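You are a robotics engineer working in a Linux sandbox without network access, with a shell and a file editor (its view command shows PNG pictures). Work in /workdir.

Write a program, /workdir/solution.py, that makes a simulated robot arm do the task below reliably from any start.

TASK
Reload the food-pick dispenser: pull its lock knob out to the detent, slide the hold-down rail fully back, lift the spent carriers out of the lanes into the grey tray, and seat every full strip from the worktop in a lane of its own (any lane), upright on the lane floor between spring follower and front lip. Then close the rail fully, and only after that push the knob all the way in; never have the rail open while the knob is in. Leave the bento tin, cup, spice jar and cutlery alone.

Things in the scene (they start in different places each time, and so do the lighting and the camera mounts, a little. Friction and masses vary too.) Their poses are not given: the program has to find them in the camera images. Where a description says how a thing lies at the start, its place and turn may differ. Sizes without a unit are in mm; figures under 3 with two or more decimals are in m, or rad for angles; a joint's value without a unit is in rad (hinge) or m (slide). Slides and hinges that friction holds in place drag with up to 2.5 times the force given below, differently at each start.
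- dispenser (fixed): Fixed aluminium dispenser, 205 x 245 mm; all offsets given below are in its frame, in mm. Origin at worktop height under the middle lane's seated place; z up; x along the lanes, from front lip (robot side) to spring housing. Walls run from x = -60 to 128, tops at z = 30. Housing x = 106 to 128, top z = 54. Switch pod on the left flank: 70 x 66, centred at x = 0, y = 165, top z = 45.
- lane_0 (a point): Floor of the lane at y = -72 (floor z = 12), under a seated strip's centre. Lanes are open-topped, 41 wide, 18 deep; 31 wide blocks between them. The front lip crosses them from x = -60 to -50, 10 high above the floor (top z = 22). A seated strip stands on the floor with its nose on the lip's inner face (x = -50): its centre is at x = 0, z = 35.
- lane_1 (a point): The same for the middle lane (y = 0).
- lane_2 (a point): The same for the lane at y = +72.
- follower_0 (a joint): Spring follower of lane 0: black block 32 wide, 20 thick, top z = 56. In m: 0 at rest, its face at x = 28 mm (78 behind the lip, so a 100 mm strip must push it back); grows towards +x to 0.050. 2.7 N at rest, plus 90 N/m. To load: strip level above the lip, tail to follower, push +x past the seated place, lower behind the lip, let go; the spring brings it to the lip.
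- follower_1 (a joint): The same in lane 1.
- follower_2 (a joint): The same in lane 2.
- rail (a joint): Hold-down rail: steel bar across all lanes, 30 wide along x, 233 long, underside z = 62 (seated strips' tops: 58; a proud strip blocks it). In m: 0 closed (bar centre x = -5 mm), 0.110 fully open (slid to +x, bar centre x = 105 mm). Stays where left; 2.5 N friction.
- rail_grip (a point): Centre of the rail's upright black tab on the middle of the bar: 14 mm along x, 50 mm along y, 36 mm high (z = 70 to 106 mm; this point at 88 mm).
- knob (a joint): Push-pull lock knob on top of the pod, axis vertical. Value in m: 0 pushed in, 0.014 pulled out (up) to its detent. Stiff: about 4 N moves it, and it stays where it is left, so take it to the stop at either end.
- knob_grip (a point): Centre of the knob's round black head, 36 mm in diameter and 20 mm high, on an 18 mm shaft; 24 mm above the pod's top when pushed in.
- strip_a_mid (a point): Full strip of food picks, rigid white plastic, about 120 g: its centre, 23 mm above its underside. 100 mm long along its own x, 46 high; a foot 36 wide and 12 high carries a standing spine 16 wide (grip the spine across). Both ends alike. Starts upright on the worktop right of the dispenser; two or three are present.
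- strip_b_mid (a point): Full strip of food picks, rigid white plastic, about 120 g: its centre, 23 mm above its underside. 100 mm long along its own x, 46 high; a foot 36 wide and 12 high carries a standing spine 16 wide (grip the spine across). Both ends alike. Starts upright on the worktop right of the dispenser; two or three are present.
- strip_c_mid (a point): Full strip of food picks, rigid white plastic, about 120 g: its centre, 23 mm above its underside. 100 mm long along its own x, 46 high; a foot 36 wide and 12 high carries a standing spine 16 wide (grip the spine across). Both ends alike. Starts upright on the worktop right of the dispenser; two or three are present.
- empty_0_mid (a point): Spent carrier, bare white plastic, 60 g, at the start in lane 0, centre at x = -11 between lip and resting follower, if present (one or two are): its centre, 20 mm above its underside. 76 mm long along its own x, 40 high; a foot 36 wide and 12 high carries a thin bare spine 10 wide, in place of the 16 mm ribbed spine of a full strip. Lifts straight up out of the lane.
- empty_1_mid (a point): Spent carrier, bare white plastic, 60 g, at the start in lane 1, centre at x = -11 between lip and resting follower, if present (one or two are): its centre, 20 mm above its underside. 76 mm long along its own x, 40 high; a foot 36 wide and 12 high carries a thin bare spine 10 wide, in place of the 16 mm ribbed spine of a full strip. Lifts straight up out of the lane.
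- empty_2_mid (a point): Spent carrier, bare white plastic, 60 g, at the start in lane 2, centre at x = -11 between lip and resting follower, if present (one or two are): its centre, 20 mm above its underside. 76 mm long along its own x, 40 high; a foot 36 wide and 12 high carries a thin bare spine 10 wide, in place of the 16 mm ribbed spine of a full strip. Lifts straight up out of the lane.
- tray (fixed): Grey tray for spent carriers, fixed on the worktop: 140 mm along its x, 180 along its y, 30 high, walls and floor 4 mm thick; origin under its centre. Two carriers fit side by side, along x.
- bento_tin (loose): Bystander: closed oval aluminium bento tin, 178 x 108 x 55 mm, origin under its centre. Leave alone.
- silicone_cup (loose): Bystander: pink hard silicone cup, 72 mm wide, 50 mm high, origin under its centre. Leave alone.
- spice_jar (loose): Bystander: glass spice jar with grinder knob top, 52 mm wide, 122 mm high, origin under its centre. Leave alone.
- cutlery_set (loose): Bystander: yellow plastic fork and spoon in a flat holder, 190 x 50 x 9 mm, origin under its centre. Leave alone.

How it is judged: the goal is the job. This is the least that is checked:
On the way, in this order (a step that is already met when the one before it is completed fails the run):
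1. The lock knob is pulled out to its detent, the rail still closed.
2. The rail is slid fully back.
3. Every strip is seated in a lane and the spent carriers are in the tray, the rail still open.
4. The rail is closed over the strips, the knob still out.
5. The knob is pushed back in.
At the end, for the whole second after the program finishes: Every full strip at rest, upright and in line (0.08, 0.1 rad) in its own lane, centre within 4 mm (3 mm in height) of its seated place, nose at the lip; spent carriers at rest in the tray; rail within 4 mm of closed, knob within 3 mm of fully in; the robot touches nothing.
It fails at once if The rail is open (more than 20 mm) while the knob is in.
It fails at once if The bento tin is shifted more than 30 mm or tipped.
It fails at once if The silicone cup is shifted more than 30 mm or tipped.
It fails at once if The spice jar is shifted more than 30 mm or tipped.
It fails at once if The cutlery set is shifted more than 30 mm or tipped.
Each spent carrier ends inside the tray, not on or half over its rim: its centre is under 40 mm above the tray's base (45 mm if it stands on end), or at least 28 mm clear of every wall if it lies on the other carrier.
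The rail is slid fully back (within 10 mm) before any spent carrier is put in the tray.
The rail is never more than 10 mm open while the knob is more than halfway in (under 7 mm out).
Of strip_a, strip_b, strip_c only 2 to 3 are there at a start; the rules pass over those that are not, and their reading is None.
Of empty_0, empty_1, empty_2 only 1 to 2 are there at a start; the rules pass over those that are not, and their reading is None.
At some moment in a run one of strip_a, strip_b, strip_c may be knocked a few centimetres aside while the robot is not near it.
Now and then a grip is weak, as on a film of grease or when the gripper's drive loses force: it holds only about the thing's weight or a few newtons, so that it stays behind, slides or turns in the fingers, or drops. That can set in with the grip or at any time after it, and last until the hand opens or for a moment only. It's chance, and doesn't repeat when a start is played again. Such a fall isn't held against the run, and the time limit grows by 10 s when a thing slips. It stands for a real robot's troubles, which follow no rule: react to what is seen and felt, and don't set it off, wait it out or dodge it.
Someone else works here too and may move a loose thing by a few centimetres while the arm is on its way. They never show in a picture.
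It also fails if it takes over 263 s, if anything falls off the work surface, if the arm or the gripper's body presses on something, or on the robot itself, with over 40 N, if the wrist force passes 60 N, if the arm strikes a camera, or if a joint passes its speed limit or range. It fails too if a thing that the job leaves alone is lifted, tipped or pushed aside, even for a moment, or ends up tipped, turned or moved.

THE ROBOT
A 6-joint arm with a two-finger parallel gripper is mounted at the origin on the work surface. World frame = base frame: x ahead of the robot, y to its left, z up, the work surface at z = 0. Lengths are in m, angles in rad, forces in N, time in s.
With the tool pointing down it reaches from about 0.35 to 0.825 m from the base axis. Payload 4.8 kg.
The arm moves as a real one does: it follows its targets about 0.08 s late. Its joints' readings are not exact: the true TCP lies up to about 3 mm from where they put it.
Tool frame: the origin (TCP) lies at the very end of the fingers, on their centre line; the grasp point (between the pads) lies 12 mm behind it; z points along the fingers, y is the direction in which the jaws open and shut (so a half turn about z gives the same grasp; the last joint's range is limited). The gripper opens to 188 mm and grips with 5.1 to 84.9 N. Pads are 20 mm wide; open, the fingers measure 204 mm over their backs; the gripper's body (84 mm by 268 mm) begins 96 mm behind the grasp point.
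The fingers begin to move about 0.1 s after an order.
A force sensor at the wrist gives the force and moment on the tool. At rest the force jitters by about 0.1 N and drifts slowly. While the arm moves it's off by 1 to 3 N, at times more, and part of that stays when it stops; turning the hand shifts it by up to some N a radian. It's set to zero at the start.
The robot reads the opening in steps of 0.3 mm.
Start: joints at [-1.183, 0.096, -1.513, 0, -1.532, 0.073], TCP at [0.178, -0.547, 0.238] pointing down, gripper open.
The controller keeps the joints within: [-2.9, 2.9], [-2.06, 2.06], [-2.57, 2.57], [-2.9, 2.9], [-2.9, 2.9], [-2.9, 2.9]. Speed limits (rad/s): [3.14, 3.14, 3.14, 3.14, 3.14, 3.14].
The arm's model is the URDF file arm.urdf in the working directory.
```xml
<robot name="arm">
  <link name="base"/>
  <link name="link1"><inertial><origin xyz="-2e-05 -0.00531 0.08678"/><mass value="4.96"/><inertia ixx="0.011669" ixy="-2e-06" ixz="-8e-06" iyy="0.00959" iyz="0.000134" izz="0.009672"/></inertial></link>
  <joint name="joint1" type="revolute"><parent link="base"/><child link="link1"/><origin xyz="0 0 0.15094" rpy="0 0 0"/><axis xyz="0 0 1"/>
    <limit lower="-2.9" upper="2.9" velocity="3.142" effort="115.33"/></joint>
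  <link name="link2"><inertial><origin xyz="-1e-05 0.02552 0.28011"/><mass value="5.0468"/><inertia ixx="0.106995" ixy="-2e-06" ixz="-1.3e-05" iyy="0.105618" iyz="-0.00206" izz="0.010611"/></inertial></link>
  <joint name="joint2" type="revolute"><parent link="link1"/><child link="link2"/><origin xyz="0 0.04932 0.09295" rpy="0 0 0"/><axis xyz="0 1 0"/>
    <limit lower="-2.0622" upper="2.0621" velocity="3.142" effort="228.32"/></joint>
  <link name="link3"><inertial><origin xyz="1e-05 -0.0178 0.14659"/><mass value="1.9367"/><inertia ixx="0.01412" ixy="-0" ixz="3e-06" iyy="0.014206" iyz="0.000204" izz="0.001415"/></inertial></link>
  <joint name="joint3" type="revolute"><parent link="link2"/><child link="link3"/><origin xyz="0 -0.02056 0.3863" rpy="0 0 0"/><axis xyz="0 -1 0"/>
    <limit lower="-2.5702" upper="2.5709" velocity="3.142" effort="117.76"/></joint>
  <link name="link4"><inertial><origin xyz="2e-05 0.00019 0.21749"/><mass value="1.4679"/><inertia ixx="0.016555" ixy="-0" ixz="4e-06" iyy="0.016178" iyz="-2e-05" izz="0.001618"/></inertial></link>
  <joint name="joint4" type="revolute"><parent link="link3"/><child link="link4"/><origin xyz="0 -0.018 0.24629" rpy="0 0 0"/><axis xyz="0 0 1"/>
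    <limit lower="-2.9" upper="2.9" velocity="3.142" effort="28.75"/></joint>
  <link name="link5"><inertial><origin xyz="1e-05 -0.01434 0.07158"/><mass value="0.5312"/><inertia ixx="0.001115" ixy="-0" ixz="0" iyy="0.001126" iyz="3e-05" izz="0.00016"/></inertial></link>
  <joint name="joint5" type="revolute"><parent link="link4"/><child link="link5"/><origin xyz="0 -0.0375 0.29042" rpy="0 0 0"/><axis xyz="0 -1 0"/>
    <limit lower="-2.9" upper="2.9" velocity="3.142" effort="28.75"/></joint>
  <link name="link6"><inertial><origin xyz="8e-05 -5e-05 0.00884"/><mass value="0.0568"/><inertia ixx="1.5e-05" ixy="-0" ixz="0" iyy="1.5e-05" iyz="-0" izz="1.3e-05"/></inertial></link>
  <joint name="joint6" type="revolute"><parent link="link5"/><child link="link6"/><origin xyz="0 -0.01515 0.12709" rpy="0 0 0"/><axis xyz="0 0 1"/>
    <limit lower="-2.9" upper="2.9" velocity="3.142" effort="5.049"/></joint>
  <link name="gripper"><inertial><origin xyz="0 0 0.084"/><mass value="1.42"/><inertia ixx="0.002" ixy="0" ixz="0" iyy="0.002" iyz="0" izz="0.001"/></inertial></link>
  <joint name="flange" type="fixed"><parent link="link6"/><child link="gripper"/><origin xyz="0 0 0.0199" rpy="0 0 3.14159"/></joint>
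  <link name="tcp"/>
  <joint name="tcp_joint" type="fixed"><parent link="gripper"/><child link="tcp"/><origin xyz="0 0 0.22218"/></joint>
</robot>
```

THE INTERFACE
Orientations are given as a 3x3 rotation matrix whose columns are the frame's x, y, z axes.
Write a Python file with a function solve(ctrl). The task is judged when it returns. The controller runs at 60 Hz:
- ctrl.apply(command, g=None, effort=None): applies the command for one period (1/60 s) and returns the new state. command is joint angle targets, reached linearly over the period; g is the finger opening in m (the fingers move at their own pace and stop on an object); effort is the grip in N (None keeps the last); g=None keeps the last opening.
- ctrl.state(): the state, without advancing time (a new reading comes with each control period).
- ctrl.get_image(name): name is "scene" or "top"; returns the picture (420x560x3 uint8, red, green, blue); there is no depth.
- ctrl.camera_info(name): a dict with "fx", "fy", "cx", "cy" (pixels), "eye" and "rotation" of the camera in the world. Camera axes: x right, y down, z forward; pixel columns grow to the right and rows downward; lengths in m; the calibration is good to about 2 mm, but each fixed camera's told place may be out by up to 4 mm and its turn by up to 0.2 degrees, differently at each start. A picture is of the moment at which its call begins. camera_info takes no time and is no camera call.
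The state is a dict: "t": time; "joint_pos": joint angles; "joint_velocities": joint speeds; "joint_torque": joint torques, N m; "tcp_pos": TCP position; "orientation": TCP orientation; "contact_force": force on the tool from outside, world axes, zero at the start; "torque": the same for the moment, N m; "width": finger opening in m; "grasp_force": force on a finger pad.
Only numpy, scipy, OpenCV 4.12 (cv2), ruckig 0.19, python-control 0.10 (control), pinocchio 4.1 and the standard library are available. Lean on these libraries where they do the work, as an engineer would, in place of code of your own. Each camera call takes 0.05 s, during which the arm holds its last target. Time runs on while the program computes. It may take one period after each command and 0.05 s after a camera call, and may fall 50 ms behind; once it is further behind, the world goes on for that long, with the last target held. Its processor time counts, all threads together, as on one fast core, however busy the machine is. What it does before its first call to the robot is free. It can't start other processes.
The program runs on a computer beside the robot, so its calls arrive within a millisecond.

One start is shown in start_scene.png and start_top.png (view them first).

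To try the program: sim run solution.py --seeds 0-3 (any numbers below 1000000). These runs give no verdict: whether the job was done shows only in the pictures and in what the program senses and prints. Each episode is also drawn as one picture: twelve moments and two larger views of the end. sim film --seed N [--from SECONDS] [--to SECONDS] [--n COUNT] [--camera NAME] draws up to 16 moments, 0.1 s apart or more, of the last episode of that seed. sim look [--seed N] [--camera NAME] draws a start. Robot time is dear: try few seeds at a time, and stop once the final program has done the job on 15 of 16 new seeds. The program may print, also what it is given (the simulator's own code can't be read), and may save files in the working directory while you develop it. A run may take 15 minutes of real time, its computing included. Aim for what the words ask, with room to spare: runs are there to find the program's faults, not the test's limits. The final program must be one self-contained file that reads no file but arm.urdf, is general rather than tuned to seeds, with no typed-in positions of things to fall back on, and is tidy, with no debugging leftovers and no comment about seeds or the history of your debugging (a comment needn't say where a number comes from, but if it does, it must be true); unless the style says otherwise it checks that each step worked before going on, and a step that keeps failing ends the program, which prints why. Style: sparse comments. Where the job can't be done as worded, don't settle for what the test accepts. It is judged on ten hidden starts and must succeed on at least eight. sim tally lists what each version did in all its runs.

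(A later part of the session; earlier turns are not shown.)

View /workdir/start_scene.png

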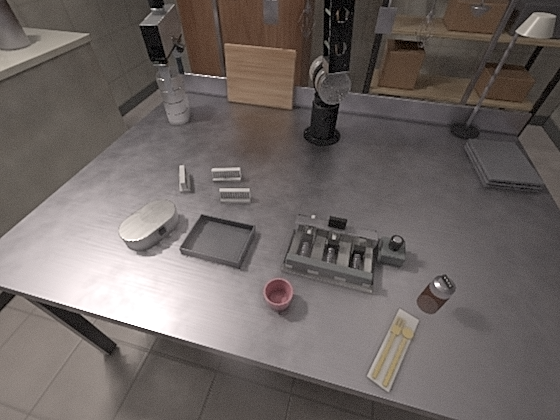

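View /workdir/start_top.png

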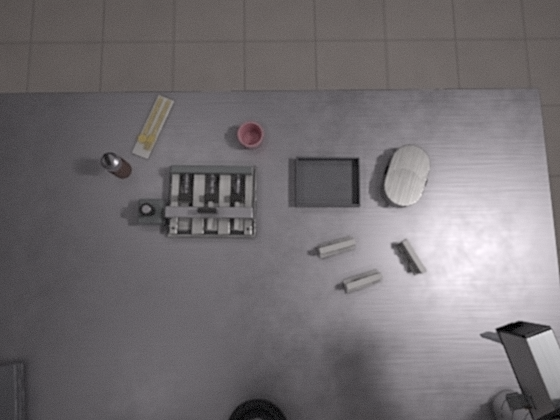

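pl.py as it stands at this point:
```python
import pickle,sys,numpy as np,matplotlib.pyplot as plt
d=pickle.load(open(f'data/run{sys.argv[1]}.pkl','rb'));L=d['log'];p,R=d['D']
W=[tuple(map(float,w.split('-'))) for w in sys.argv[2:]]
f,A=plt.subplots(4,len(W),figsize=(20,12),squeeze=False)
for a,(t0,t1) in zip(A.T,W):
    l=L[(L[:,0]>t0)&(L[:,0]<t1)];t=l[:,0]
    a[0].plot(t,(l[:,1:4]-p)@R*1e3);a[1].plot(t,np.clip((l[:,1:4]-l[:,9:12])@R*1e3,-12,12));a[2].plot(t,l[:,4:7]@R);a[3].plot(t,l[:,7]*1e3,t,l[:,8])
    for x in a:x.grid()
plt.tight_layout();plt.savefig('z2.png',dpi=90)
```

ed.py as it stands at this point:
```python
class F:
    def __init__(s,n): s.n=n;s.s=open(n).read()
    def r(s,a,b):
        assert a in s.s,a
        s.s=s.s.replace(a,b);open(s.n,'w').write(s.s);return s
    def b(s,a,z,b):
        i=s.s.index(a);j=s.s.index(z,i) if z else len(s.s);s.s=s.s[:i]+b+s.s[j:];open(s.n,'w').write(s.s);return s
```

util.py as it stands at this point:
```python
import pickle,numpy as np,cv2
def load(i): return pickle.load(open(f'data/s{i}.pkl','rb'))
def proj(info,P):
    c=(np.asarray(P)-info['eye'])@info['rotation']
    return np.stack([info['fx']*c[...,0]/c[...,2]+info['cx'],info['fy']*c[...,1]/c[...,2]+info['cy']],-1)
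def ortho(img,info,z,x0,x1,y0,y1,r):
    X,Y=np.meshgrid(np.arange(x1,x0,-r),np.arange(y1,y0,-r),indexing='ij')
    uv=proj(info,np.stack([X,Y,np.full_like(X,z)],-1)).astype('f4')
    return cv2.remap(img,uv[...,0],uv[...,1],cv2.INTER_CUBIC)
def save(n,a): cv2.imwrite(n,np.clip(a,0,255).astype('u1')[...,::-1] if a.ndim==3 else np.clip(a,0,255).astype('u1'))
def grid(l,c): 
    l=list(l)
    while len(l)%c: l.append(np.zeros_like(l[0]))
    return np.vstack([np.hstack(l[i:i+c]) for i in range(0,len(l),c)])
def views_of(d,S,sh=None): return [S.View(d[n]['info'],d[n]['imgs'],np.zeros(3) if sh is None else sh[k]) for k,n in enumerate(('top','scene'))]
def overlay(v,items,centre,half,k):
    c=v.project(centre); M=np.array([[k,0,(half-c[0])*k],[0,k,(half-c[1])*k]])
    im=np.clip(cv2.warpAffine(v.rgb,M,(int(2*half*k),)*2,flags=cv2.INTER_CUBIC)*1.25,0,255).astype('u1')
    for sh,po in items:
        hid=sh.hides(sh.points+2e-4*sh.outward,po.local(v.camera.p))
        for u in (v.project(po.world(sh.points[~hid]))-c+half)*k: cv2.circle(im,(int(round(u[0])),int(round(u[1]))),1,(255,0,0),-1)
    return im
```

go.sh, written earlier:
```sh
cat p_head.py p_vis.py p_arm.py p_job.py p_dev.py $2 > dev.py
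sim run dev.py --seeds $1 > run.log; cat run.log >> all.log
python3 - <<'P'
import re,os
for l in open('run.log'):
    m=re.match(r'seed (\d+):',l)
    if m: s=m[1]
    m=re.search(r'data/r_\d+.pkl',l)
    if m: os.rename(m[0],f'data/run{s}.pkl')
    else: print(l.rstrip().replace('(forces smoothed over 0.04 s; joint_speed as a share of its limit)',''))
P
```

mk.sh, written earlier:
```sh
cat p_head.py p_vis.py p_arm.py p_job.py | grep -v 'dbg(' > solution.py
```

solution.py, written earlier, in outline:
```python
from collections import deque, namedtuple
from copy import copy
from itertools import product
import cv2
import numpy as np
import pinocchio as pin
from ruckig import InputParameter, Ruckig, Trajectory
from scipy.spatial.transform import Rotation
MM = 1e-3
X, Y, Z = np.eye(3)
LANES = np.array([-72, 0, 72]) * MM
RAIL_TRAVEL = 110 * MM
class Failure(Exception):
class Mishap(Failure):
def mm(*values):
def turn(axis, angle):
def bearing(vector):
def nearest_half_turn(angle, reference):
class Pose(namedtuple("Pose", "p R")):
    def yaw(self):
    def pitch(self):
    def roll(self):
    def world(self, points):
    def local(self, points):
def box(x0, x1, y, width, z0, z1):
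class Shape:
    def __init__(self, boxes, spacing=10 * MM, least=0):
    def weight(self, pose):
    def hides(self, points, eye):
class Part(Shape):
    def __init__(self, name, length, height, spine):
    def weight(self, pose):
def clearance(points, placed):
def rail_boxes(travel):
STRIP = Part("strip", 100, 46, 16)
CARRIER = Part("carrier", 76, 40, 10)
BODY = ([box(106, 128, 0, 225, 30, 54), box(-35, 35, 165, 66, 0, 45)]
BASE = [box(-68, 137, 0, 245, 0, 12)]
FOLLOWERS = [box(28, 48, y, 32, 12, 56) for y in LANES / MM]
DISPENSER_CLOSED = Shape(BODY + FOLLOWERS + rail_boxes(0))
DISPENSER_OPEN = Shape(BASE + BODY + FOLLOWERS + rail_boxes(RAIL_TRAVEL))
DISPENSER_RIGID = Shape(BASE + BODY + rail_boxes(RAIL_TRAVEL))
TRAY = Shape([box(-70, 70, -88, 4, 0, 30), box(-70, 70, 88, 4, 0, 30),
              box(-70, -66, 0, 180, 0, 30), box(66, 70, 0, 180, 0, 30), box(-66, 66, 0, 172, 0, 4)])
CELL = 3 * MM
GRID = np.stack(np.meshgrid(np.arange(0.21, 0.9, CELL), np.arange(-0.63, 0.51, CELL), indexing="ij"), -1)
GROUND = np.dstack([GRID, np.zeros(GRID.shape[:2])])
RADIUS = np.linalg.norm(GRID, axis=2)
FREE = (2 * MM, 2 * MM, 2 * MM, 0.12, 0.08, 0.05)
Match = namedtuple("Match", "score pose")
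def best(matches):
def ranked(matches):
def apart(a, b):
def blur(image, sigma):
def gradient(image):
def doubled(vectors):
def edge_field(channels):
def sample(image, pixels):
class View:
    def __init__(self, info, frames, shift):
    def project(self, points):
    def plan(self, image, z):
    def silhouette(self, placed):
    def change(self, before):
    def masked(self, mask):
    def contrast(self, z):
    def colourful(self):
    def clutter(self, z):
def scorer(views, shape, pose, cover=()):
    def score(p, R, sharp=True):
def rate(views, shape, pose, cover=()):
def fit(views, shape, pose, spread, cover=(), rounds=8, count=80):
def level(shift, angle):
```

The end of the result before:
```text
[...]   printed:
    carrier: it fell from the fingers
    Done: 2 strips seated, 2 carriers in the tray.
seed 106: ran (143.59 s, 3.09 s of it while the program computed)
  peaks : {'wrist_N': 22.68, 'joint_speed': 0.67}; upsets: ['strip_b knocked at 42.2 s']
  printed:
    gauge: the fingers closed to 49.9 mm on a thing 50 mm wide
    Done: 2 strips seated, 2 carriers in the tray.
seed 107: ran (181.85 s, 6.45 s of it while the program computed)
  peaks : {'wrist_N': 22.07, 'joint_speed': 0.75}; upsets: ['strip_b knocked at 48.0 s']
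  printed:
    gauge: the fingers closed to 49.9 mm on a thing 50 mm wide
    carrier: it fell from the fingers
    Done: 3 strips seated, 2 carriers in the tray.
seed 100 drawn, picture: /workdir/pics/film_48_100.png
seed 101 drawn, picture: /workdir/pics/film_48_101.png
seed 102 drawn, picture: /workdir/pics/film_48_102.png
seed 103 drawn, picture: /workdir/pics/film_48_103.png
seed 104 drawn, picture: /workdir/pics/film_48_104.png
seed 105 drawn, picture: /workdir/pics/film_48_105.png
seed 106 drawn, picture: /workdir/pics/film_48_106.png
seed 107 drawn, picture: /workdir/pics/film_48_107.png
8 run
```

```bash
cd /workdir; cat > p_short.py <<'E'
def run(self):
    retry(self.scene.find_fixtures); retry(self.gauge); retry(self.pull_knob)
Job.run = run
E
cat > ends.py <<'E'
import cv2,glob,sys,os,numpy as np
l=[]
for s in range(int(sys.argv[1]),int(sys.argv[2])+1):
    a=cv2.imread(max(glob.glob(f'pics/film_*_{s}.png'),key=os.path.getmtime))[675:]
    im=cv2.resize(np.hstack([a[120:340,95:500],a[170:390,170:500]]),None,fx=1.35,fy=1.35,interpolation=cv2.INTER_CUBIC)
    l.append(cv2.putText(im,str(s),(4,20),0,.7,(0,255,255)))
cv2.imwrite(sys.argv[3],np.vstack([np.hstack(l[i:i+2]) for i in range(0,len(l),2)]))
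E
python3 ends.py 100 107 z1.png; bash go.sh 106 p_short.py; python3 pl.py 106 7-22
```

View /workdir/z1.png

View /workdir/z2.png

```text
seed 106: ran (20.17 s, 1.08 s of it while the program computed)
  peaks : {'wrist_N': 22.73, 'joint_speed': 0.5}
  printed:
    6.0   press 104.96274793332374 [-0.325  0.305  5.796]
    10.6 correct [-0.05   4.866  0.   ]
    16.2 correct [0.557 0.006 0.   ]
    18.4 knob 14.135215791493309 [ 11.453   6.103 -17.124]
    18.9 DONE
seed 106 drawn, picture: /workdir/pics/film_49_106.png
1 run
```

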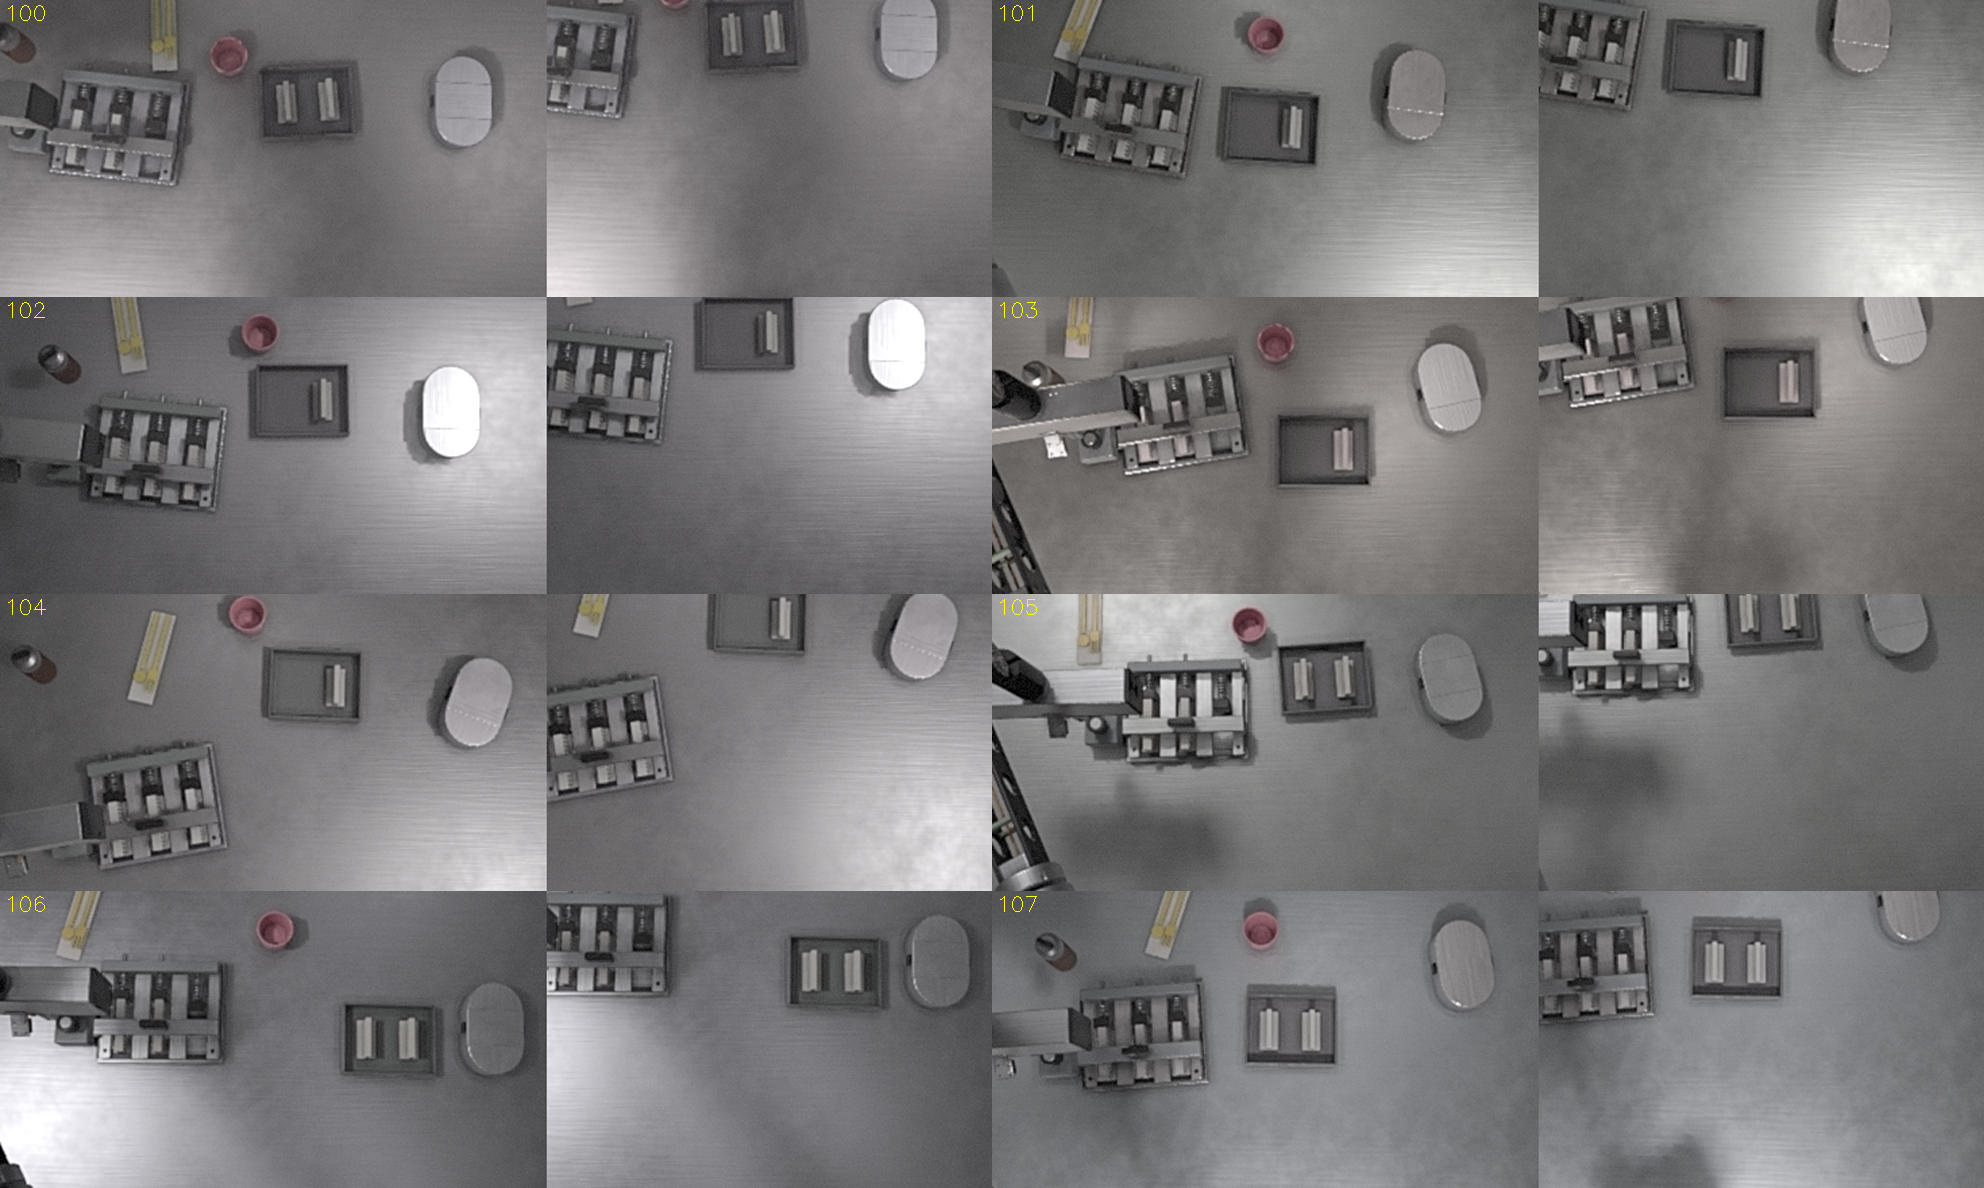

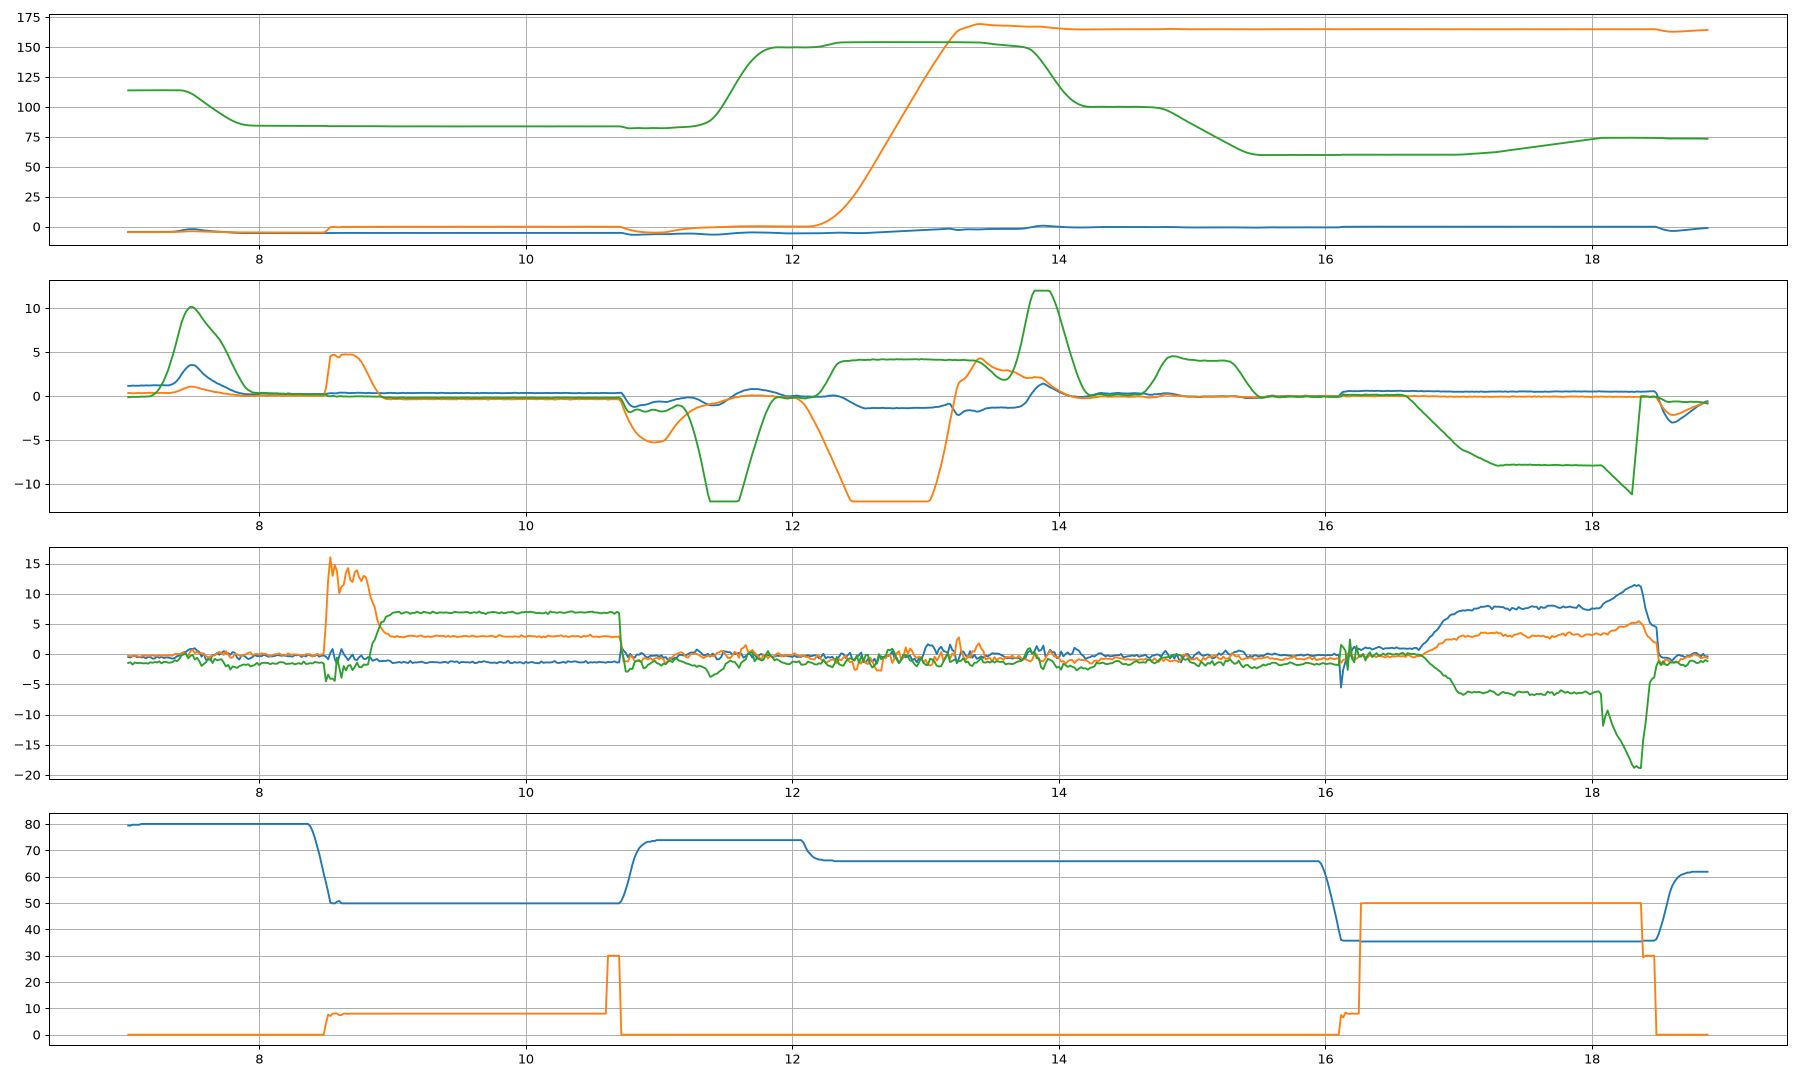

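```bash
cd /workdir; python3 - <<'E'
from ed import F
F('p_arm.py').b("            gap, push =","            self.settle(0.4",'''            gap, yielded = self.width - size, (self.tcp - self.p) @ axis
            if gap < -3 * MM:
                break
            if gap < 0.8 * MM and abs(yielded) < MM:
                return self.tcp
            shift = np.sign(self.force(6) @ axis) * max(gap, 0) / 2
            self.move(self.p + axis * (yielded + shift), speed=SLOW)
''')
F('p_job.py').r("arm.touch(Z, 30 * MM, 15)","arm.touch(Z, 34 * MM, 15)").r('f"Done: {len(job.scene.of(STRIP))} strips seated, {len(job.scene.of(CARRIER))} carriers in the tray."','f"Done. Strips seated: {len(job.scene.of(STRIP))}; carriers in the tray: {len(job.scene.of(CARRIER))}.")'[:-1])
E
cat >> p_short.py <<'E'
def run(self):
    retry(self.scene.find_fixtures); retry(self.gauge); retry(self.pull_knob); dbg('knob top', self.press(0,165,93,0,1.5))
Job.run = run
_apply = Rec.apply
def apply(s, q, g=None, e=None):
    st = getattr(s, 'st', 0)
    if st == 0 and e == 50 and s.job.arm.tcp[2] > .0725: s.st = 1
    if st == 1:
        if g: s.st = 2
        else: g = .043
    return _apply(s, q, g, e)
Rec.apply = apply
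E
bash go.sh 107 p_short.py; bash mk.sh; awk 'length>120' solution.py
cat > t5.py <<'E'
from util import *
from solution import *
n=k=0
for i in (4,5,6,7,17):
    d=pickle.load(open(f'data/run{i}.pkl','rb'));I=d['imgs']
    j=[k_ for k_ in range(2,len(I)) if I[k_][1]==I[k_-1][1]=='scene'][1]
    mk=lambda e,s=0:View(d['info'][e[1]],[e[2]],e[3]+s)
    sc=Scene(None);sc.dispenser=Pose(*d['D']);sc.tray=Pose(*d['T']);sc.views=[mk(I[j-2]),mk(I[j-1])]
    try: sc.find_strips()
    except Mishap: pass
    tcp=d['log'][np.searchsorted(d['log'][:,0],I[j][0]),1:4];t=min(sc.things,key=lambda t:np.linalg.norm(t.pose.p-tcp))
    r=[]
    for m,a in [(0,0)]+[(m,a) for m in (.015,.03,.06) for a in np.arange(8)*np.pi/4]:
        sc.view=lambda n:mk(I[j],m*turn(Z,t.pose.yaw+a)@X);r.append(int(sc.has_moved(t)))
    print(i,r)
E
python3 t5.py
```

```text
seed 107: ran (29.84 s, 1.09 s of it while the program computed)
  peaks : {'wrist_N': 21.4, 'joint_speed': 0.58}
  printed:
    6.0   press 104.97437309606435 [0.261 0.347 6.068]
    10.7 correct [-0.752  7.828  0.   ]
    16.8 correct [2.295 0.221 0.   ]
    19.6 knob 33.805318086644554 [-0.28  -0.049 -0.006]
    20.1 pull_knob: the knob did not reach its detent
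    22.7 correct [0.055 0.005 0.   ]
    23.7 knob 33.960435490105624 [  9.647   6.158 -16.871]
    28.5   press 92.05804542375448 [-0.243 -0.225  1.911]
    28.5 knob top 0.09308367232769012
    28.5 DONE
seed 107 drawn, picture: /workdir/pics/film_50_107.png
1 run
4 [0, 1, 1, 1, 1, 0, 1, 1, 1, 1, 1, 1, 1, 1, 1, 1, 1, 1, 1, 1, 1, 1, 1, 1, 1]
5 [0, 0, 1, 1, 1, 1, 1, 1, 1, 1, 1, 1, 1, 1, 1, 1, 1, 1, 1, 1, 1, 1, 1, 1, 1]
6 [0, 1, 1, 1, 1, 1, 1, 1, 1, 1, 1, 1, 1, 1, 1, 1, 1, 1, 1, 1, 1, 1, 1, 1, 1]
7 [0, 1, 1, 1, 1, 0, 1, 1, 1, 1, 1, 1, 1, 1, 1, 1, 1, 1, 1, 1, 1, 1, 1, 1, 1]
17 [0, 1, 1, 1, 1, 1, 1, 1, 1, 1, 1, 1, 1, 1, 1, 1, 1, 1, 1, 1, 1, 1, 1, 1, 1]
```

```bash
cd /workdir; sim run solution.py --seeds 200-207 | sed 's/(forces smoothed.*limit)//' | grep -v -e drawn -e printed: | tee f2.log
sed -i 's/np.hstack(\[a\[120:340,95:500\],a\[170:390,170:500\]\]),None,fx=1.35,fy=1.35/np.hstack([a[80:380,70:520],a[110:410,690:1140]]),None,fx=1.1,fy=1.1/' ends.py; python3 ends.py 200 207 z1.png
```

View /workdir/z1.png

```text
seed 200: ran (130.6 s, 3.07 s of it while the program computed)
  peaks : {'wrist_N': 21.48, 'joint_speed': 0.66}
    Done. Strips seated: 2; carriers in the tray: 2.
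seed 201: ran (146.16 s, 3.54 s of it while the program computed)
  peaks : {'wrist_N': 20.38, 'joint_speed': 0.7}; upsets: ['strip_b knocked at 10.1 s']
    strip: it fell from the fingers
    Done. Strips seated: 3; carriers in the tray: 1.
seed 202: ran (152.52 s, 3.62 s of it while the program computed)
  peaks : {'wrist_N': 19.89, 'joint_speed': 0.69}; upsets: ['strip_a knocked at 31.5 s']
    Done. Strips seated: 3; carriers in the tray: 2.
seed 203: ran (164.33 s, 5.6 s of it while the program computed)
  peaks : {'wrist_N': 20.94, 'joint_speed': 0.66}; upsets: ['strip_c knocked at 13.7 s', 'strip_a was moved 23 mm at 100.3 s']
    carrier: it fell from the fingers
    Done. Strips seated: 3; carriers in the tray: 2.
seed 204: ran (126.62 s, 3.13 s of it while the program computed)
  peaks : {'wrist_N': 19.62, 'joint_speed': 0.65}; upsets: ['strip_a knocked at 22.3 s']
    Done. Strips seated: 2; carriers in the tray: 2.
seed 205: ran (143.02 s, 3.81 s of it while the program computed)
  peaks : {'wrist_N': 21.13, 'joint_speed': 0.67}; upsets: ['strip_a knocked at 12.6 s', 'strip_a was moved 21 mm at 37.1 s']
    Done. Strips seated: 3; carriers in the tray: 2.
seed 206: ran (120.62 s, 3.69 s of it while the program computed)
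  peaks : {'wrist_N': 20.87, 'joint_speed': 0.67}; upsets: ['strip_b was moved 22 mm at 39.5 s', 'strip_c knocked at 56.1 s']
    Done. Strips seated: 2; carriers in the tray: 1.
seed 207: ran (122.31 s, 3.26 s of it while the program computed)
  peaks : {'wrist_N': 22.74, 'joint_speed': 0.67}; upsets: ['strip_a was moved 16 mm at 26.8 s', 'strip_c knocked at 43.4 s']
    Done. Strips seated: 2; carriers in the tray: 1.
8 run
```

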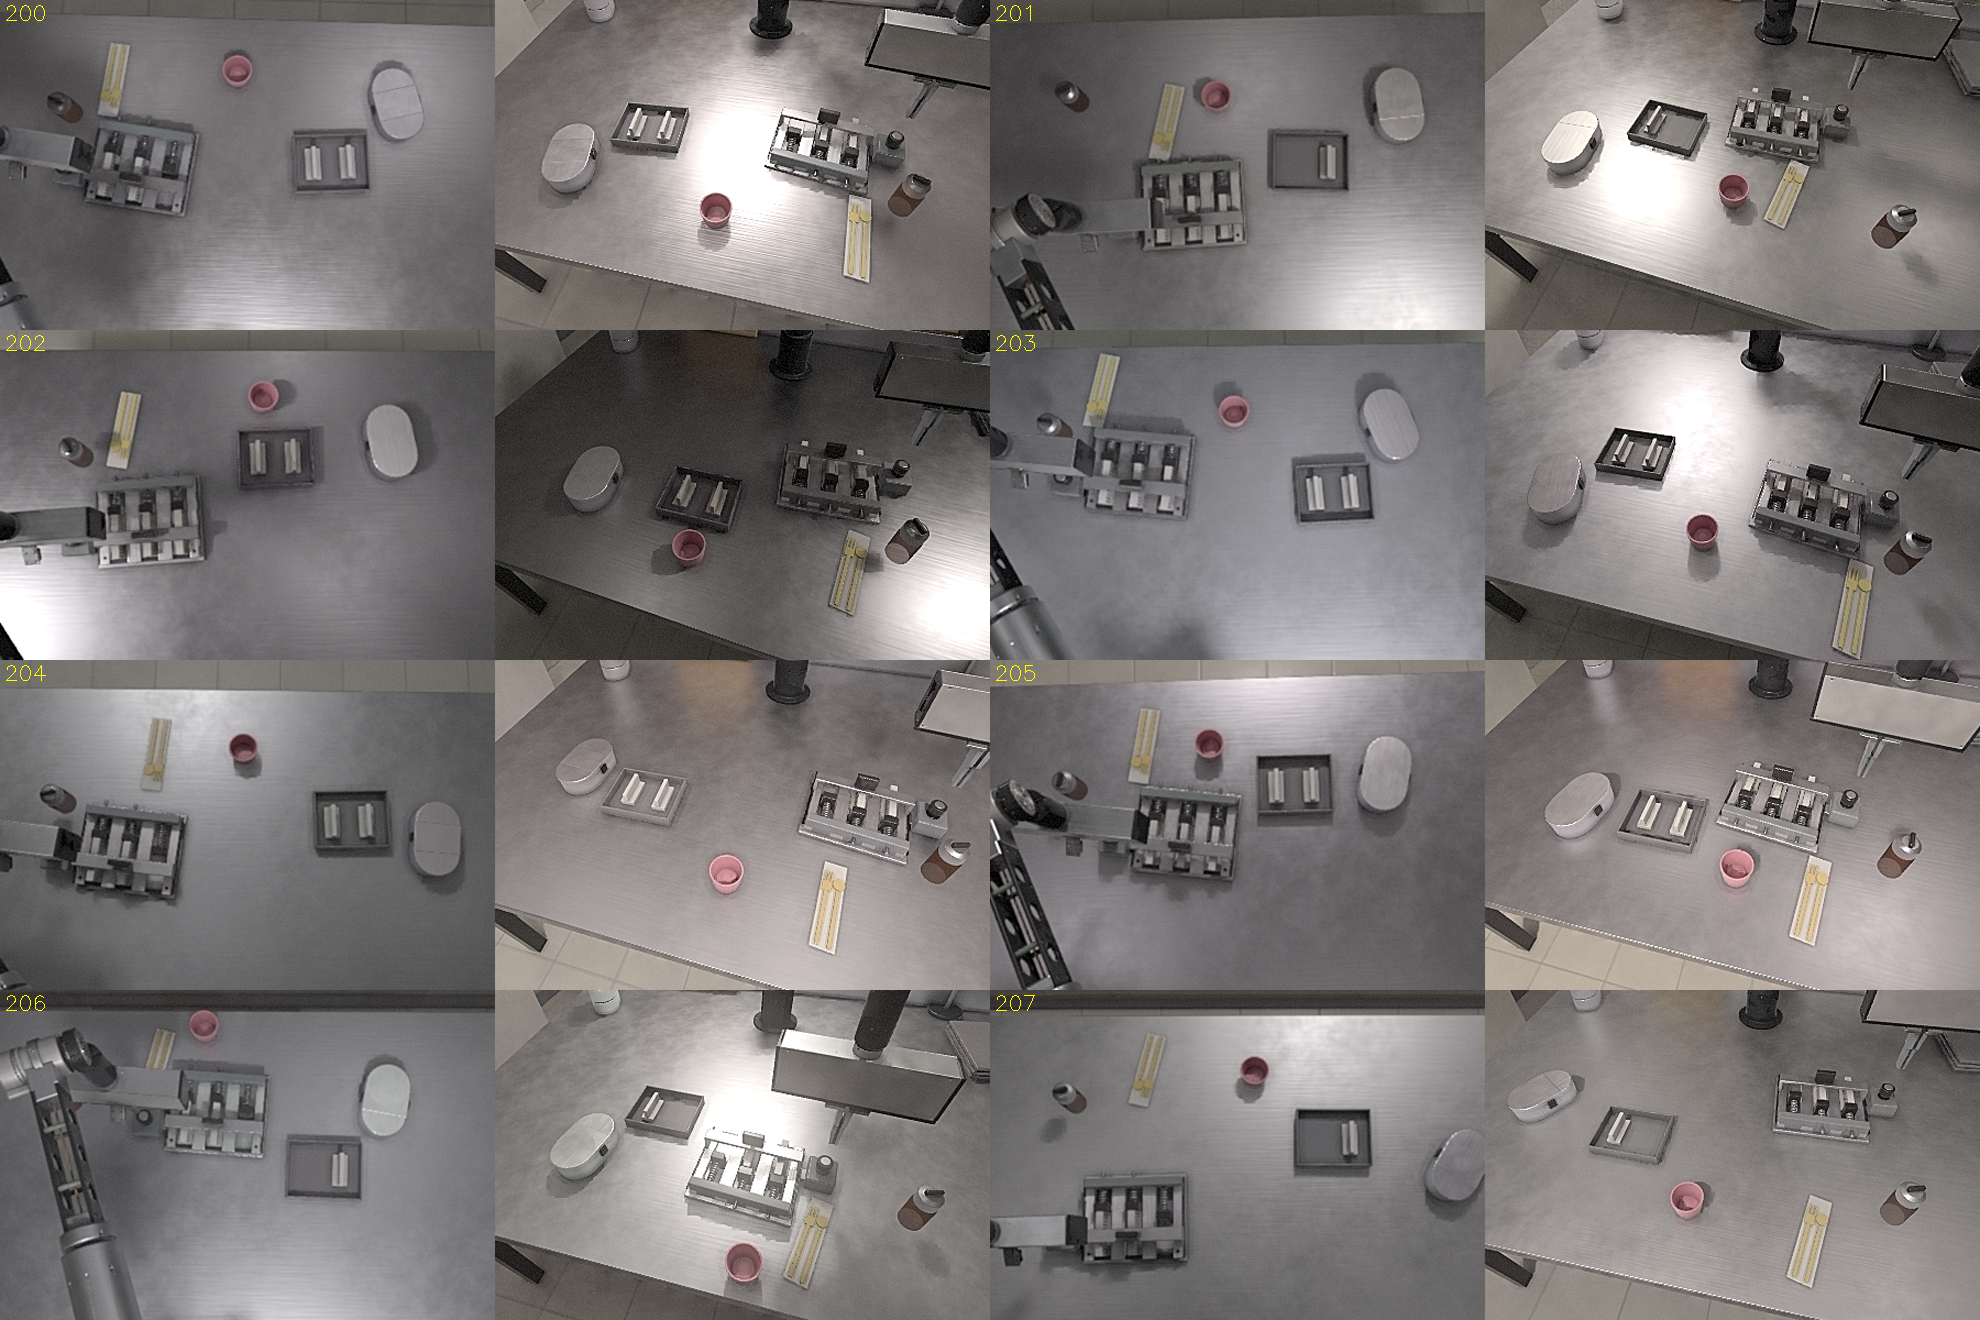

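```bash
cd /workdir; sim run solution.py --seeds 208-215 | sed 's/(forces smoothed.*limit)//' | grep -v -e drawn -e printed: | tee f3.log; python3 ends.py 208 215 z1.png; sim tally | tail -8; grep -n -i -e dbg -e seed -e pickle -e 'open(' solution.py; python3 -m pyflakes solution.py; sed -n '1,/what is where/p' solution.py | grep -n -e '#' -e '"""'
```

View /workdir/z1.png

```text
seed 208: ran (150.85 s, 3.47 s of it while the program computed)
  peaks : {'wrist_N': 20.48, 'joint_speed': 0.67}; upsets: ['strip_a knocked at 29.3 s']
    Done. Strips seated: 3; carriers in the tray: 2.
seed 209: ran (153.16 s, 3.08 s of it while the program computed)
  peaks : {'wrist_N': 20.55, 'joint_speed': 0.71}
    Done. Strips seated: 3; carriers in the tray: 2.
seed 210: ran (141.44 s, 3.59 s of it while the program computed)
  peaks : {'wrist_N': 20.68, 'joint_speed': 0.67}; upsets: ['strip_b knocked at 39.6 s', 'strip_a was moved 23 mm at 54.3 s']
    Done. Strips seated: 3; carriers in the tray: 1.
seed 211: ran (144.58 s, 2.88 s of it while the program computed)
  peaks : {'wrist_N': 21.5, 'joint_speed': 0.68}; upsets: ['strip_c knocked at 26.3 s', 'strip_a was moved 22 mm at 28.9 s']
    Done. Strips seated: 3; carriers in the tray: 2.
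seed 212: ran (122.14 s, 2.83 s of it while the program computed)
  peaks : {'wrist_N': 21.08, 'joint_speed': 0.69}
    Done. Strips seated: 2; carriers in the tray: 1.
seed 213: ran (154.12 s, 4.81 s of it while the program computed)
  peaks : {'wrist_N': 21.78, 'joint_speed': 0.66}
    strip: it fell from the fingers
    Done. Strips seated: 3; carriers in the tray: 1.
seed 214: ran (150.2 s, 3.07 s of it while the program computed)
  peaks : {'wrist_N': 21.3, 'joint_speed': 0.67}; upsets: ['strip_a was moved 24 mm at 3.2 s', 'strip_c knocked at 20.5 s']
    Done. Strips seated: 3; carriers in the tray: 2.
seed 215: ran (135.45 s, 3.3 s of it while the program computed)
  peaks : {'wrist_N': 20.92, 'joint_speed': 0.69}; upsets: ['strip_a was moved 25 mm at 2.6 s', 'strip_a knocked at 51.8 s']
    Done. Strips seated: 3; carriers in the tray: 1.
8 run
version 8, dev.py: 1 runs, on seeds 6; peak wrist force 23 N, highest fall 15 mm, largest shift of a thing to be left alone 0 mm
version 9, dev.py: 1 runs, on seeds 17; peak wrist force 20 N, highest fall 25 mm, largest shift of a thing to be left alone 0 mm
version 10, dev.py: 1 runs, on seeds 7; peak wrist force 23 N, highest fall 46 mm, largest shift of a thing to be left alone 0 mm
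version 11, dev.py: 1 runs, on seeds 6; peak wrist force 24 N, highest fall 20 mm, largest shift of a thing to be left alone 0 mm
version 12, solution.py: 8 runs, on seeds 100-107; peak wrist force 23 N, highest fall 0 mm, largest shift of a thing to be left alone 0 mm
version 13, dev.py: 1 runs, on seeds 106; peak wrist force 23 N, highest fall 0 mm, largest shift of a thing to be left alone 0 mm
version 14, dev.py: 1 runs, on seeds 107; peak wrist force 21 N, highest fall 0 mm, largest shift of a thing to be left alone 0 mm
version 15, solution.py as it stands: 16 runs, on seeds 200-215; peak wrist force 23 N, highest fall 0 mm, largest shift of a thing to be left alone 0 mm
1:"""Reloads the food-pick dispenser. Box models fitted in both cameras give the poses; touch refines them."""
20:    """The job cannot go on."""
24:    """A step went wrong but can be tried again."""
63:# ---------------------------------------------------------------- models
70:    """A union of boxes, with points sampled along their edges."""
95:    """A strip or carrier; the origin is at its centre."""
106:        """An overturned part shows few edges and would otherwise match too easily."""
111:    """Level distance from the points to the nearest footprint of the (shape, pose) pairs."""
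139:# ---------------------------------------------------------------- vision
170:    """Unit vectors at twice the angle, so that an edge's polarity drops out."""
176:    """Edge direction and strength, relative to the contrast nearby."""
188:    """One camera's averaged picture and its edges; `shift` corrects the camera's told place."""
205:        """The image resampled on the level plane at height z."""
216:        """From 0 where the picture is as before to 1 where it clearly differs."""
238:    """Returns a function that rates poses near `pose` by how well the edges not hidden by `cover` show."""
264:    """Cross-entropy search; `spread` is along, then about, the level axes of the pose."""
286:    """Searches the whole worktop for the shape's level edges at the given heights, then fits it."""
317:    """Height of the centre of a part that lies on a floor."""
322:    """Level matches of a part over the masked grid cells, the best first."""
336:    """Height map of boxes on the worktop, one pixel to the millimetre."""
350:        """The height at which a body with the given surface points comes to rest at each place."""
355:        """Whether a part seen at `pose` must in fact lie at the nearby level pose, as nothing props it up."""
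361:    """The best match near `pose`, at any roll and a moderate pitch, that rests on one of the reliefs."""
378:# ---------------------------------------------------------------- arm
389:    """Straight, force-guarded tool moves. `p` and `R` are the commanded pose."""
443:        """Returns False, stopping where the tool is, if `until` comes true or the tool bumps into something."""
479:        """Advances until `force` resists; returns whether it did."""
494:        """Closes lightly on a fixed thing and moves sideways until both fingers touch it."""
509:# ---------------------------------------------------------------- what is where
```

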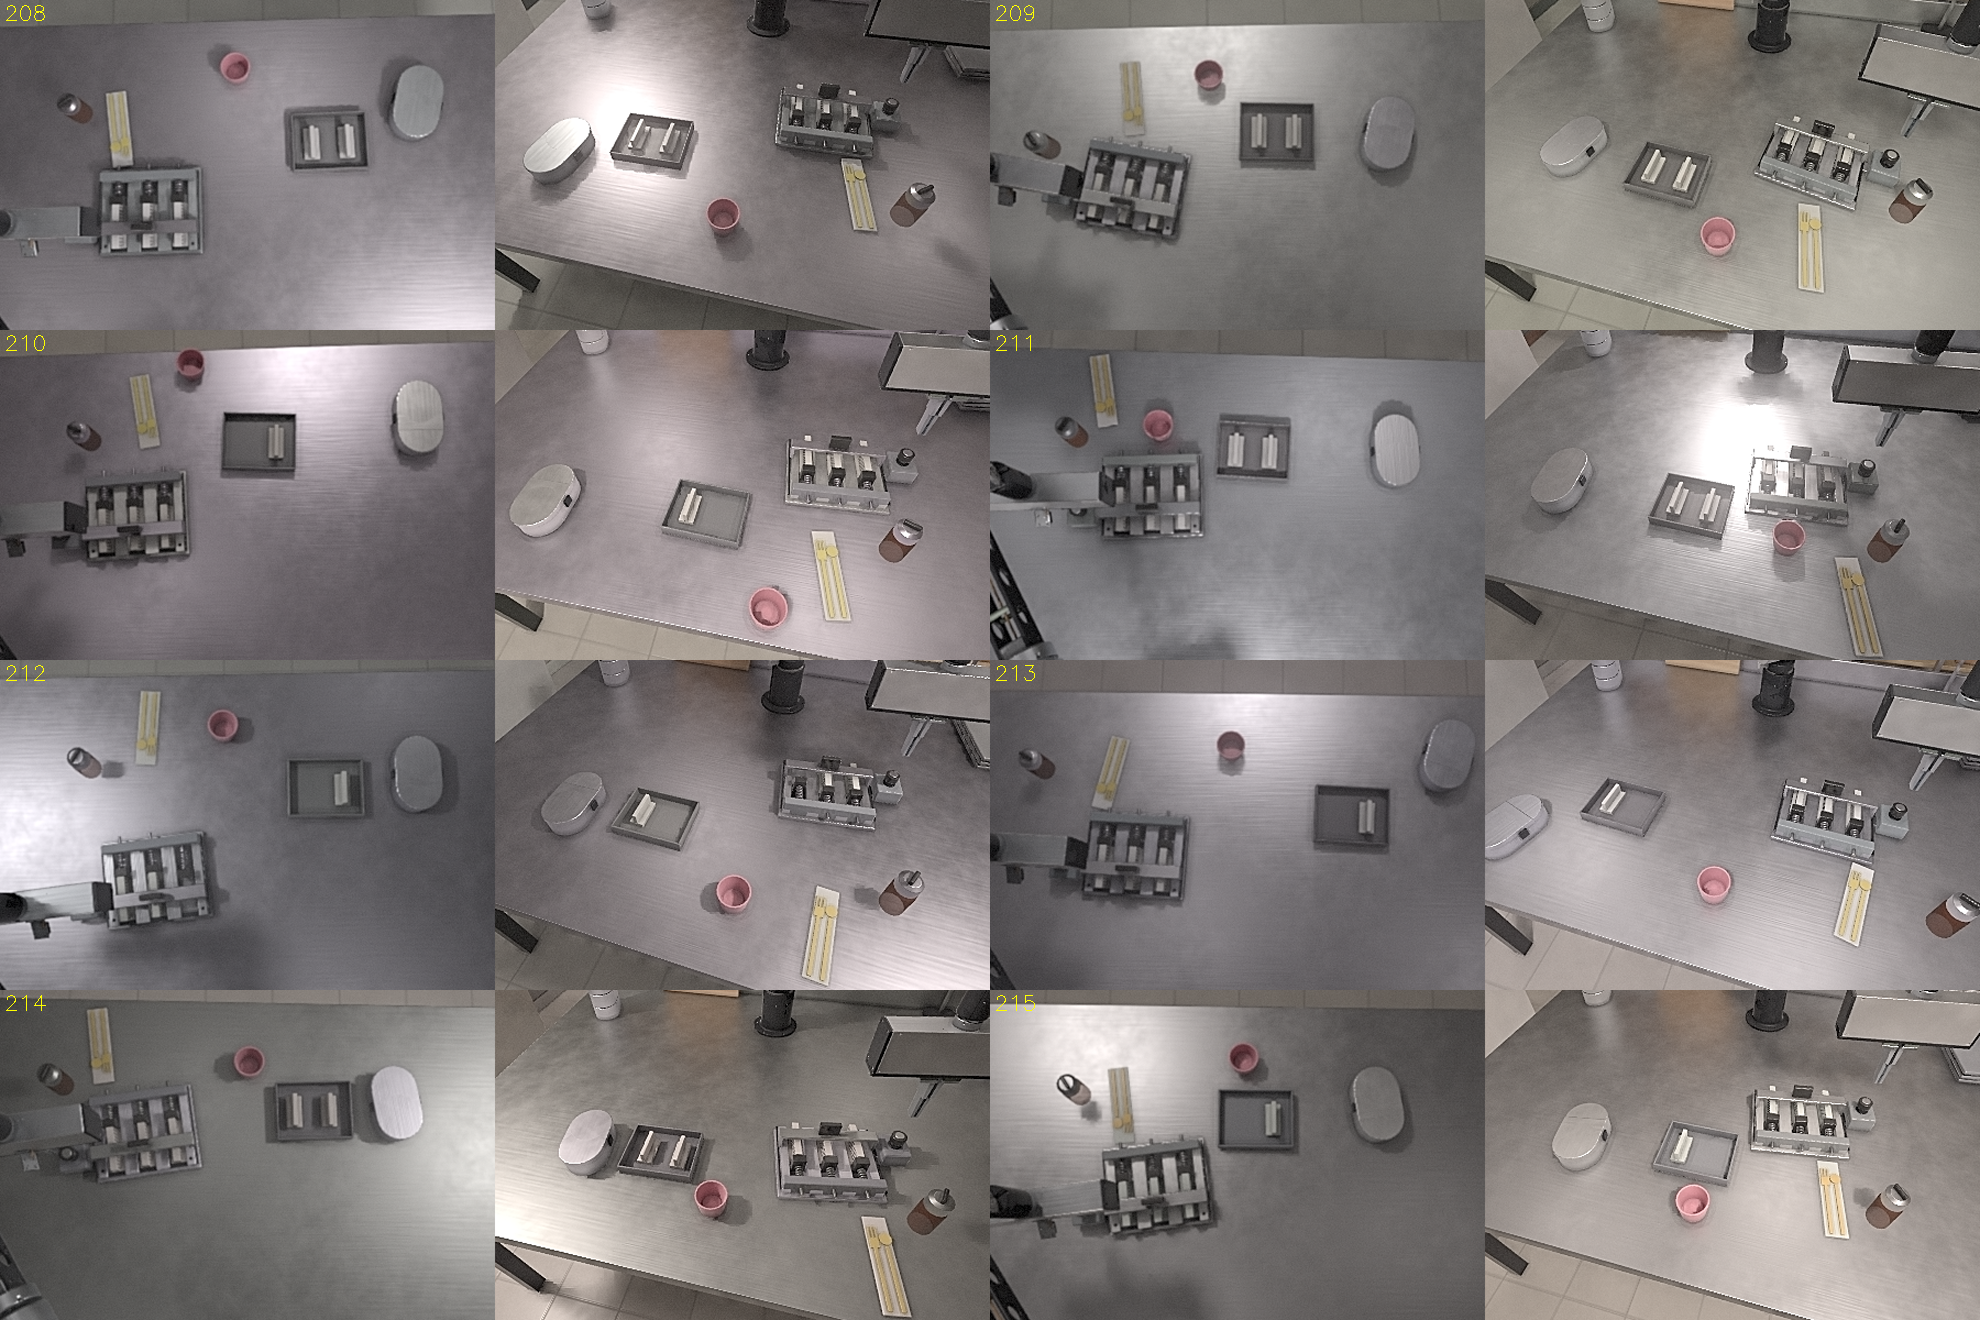

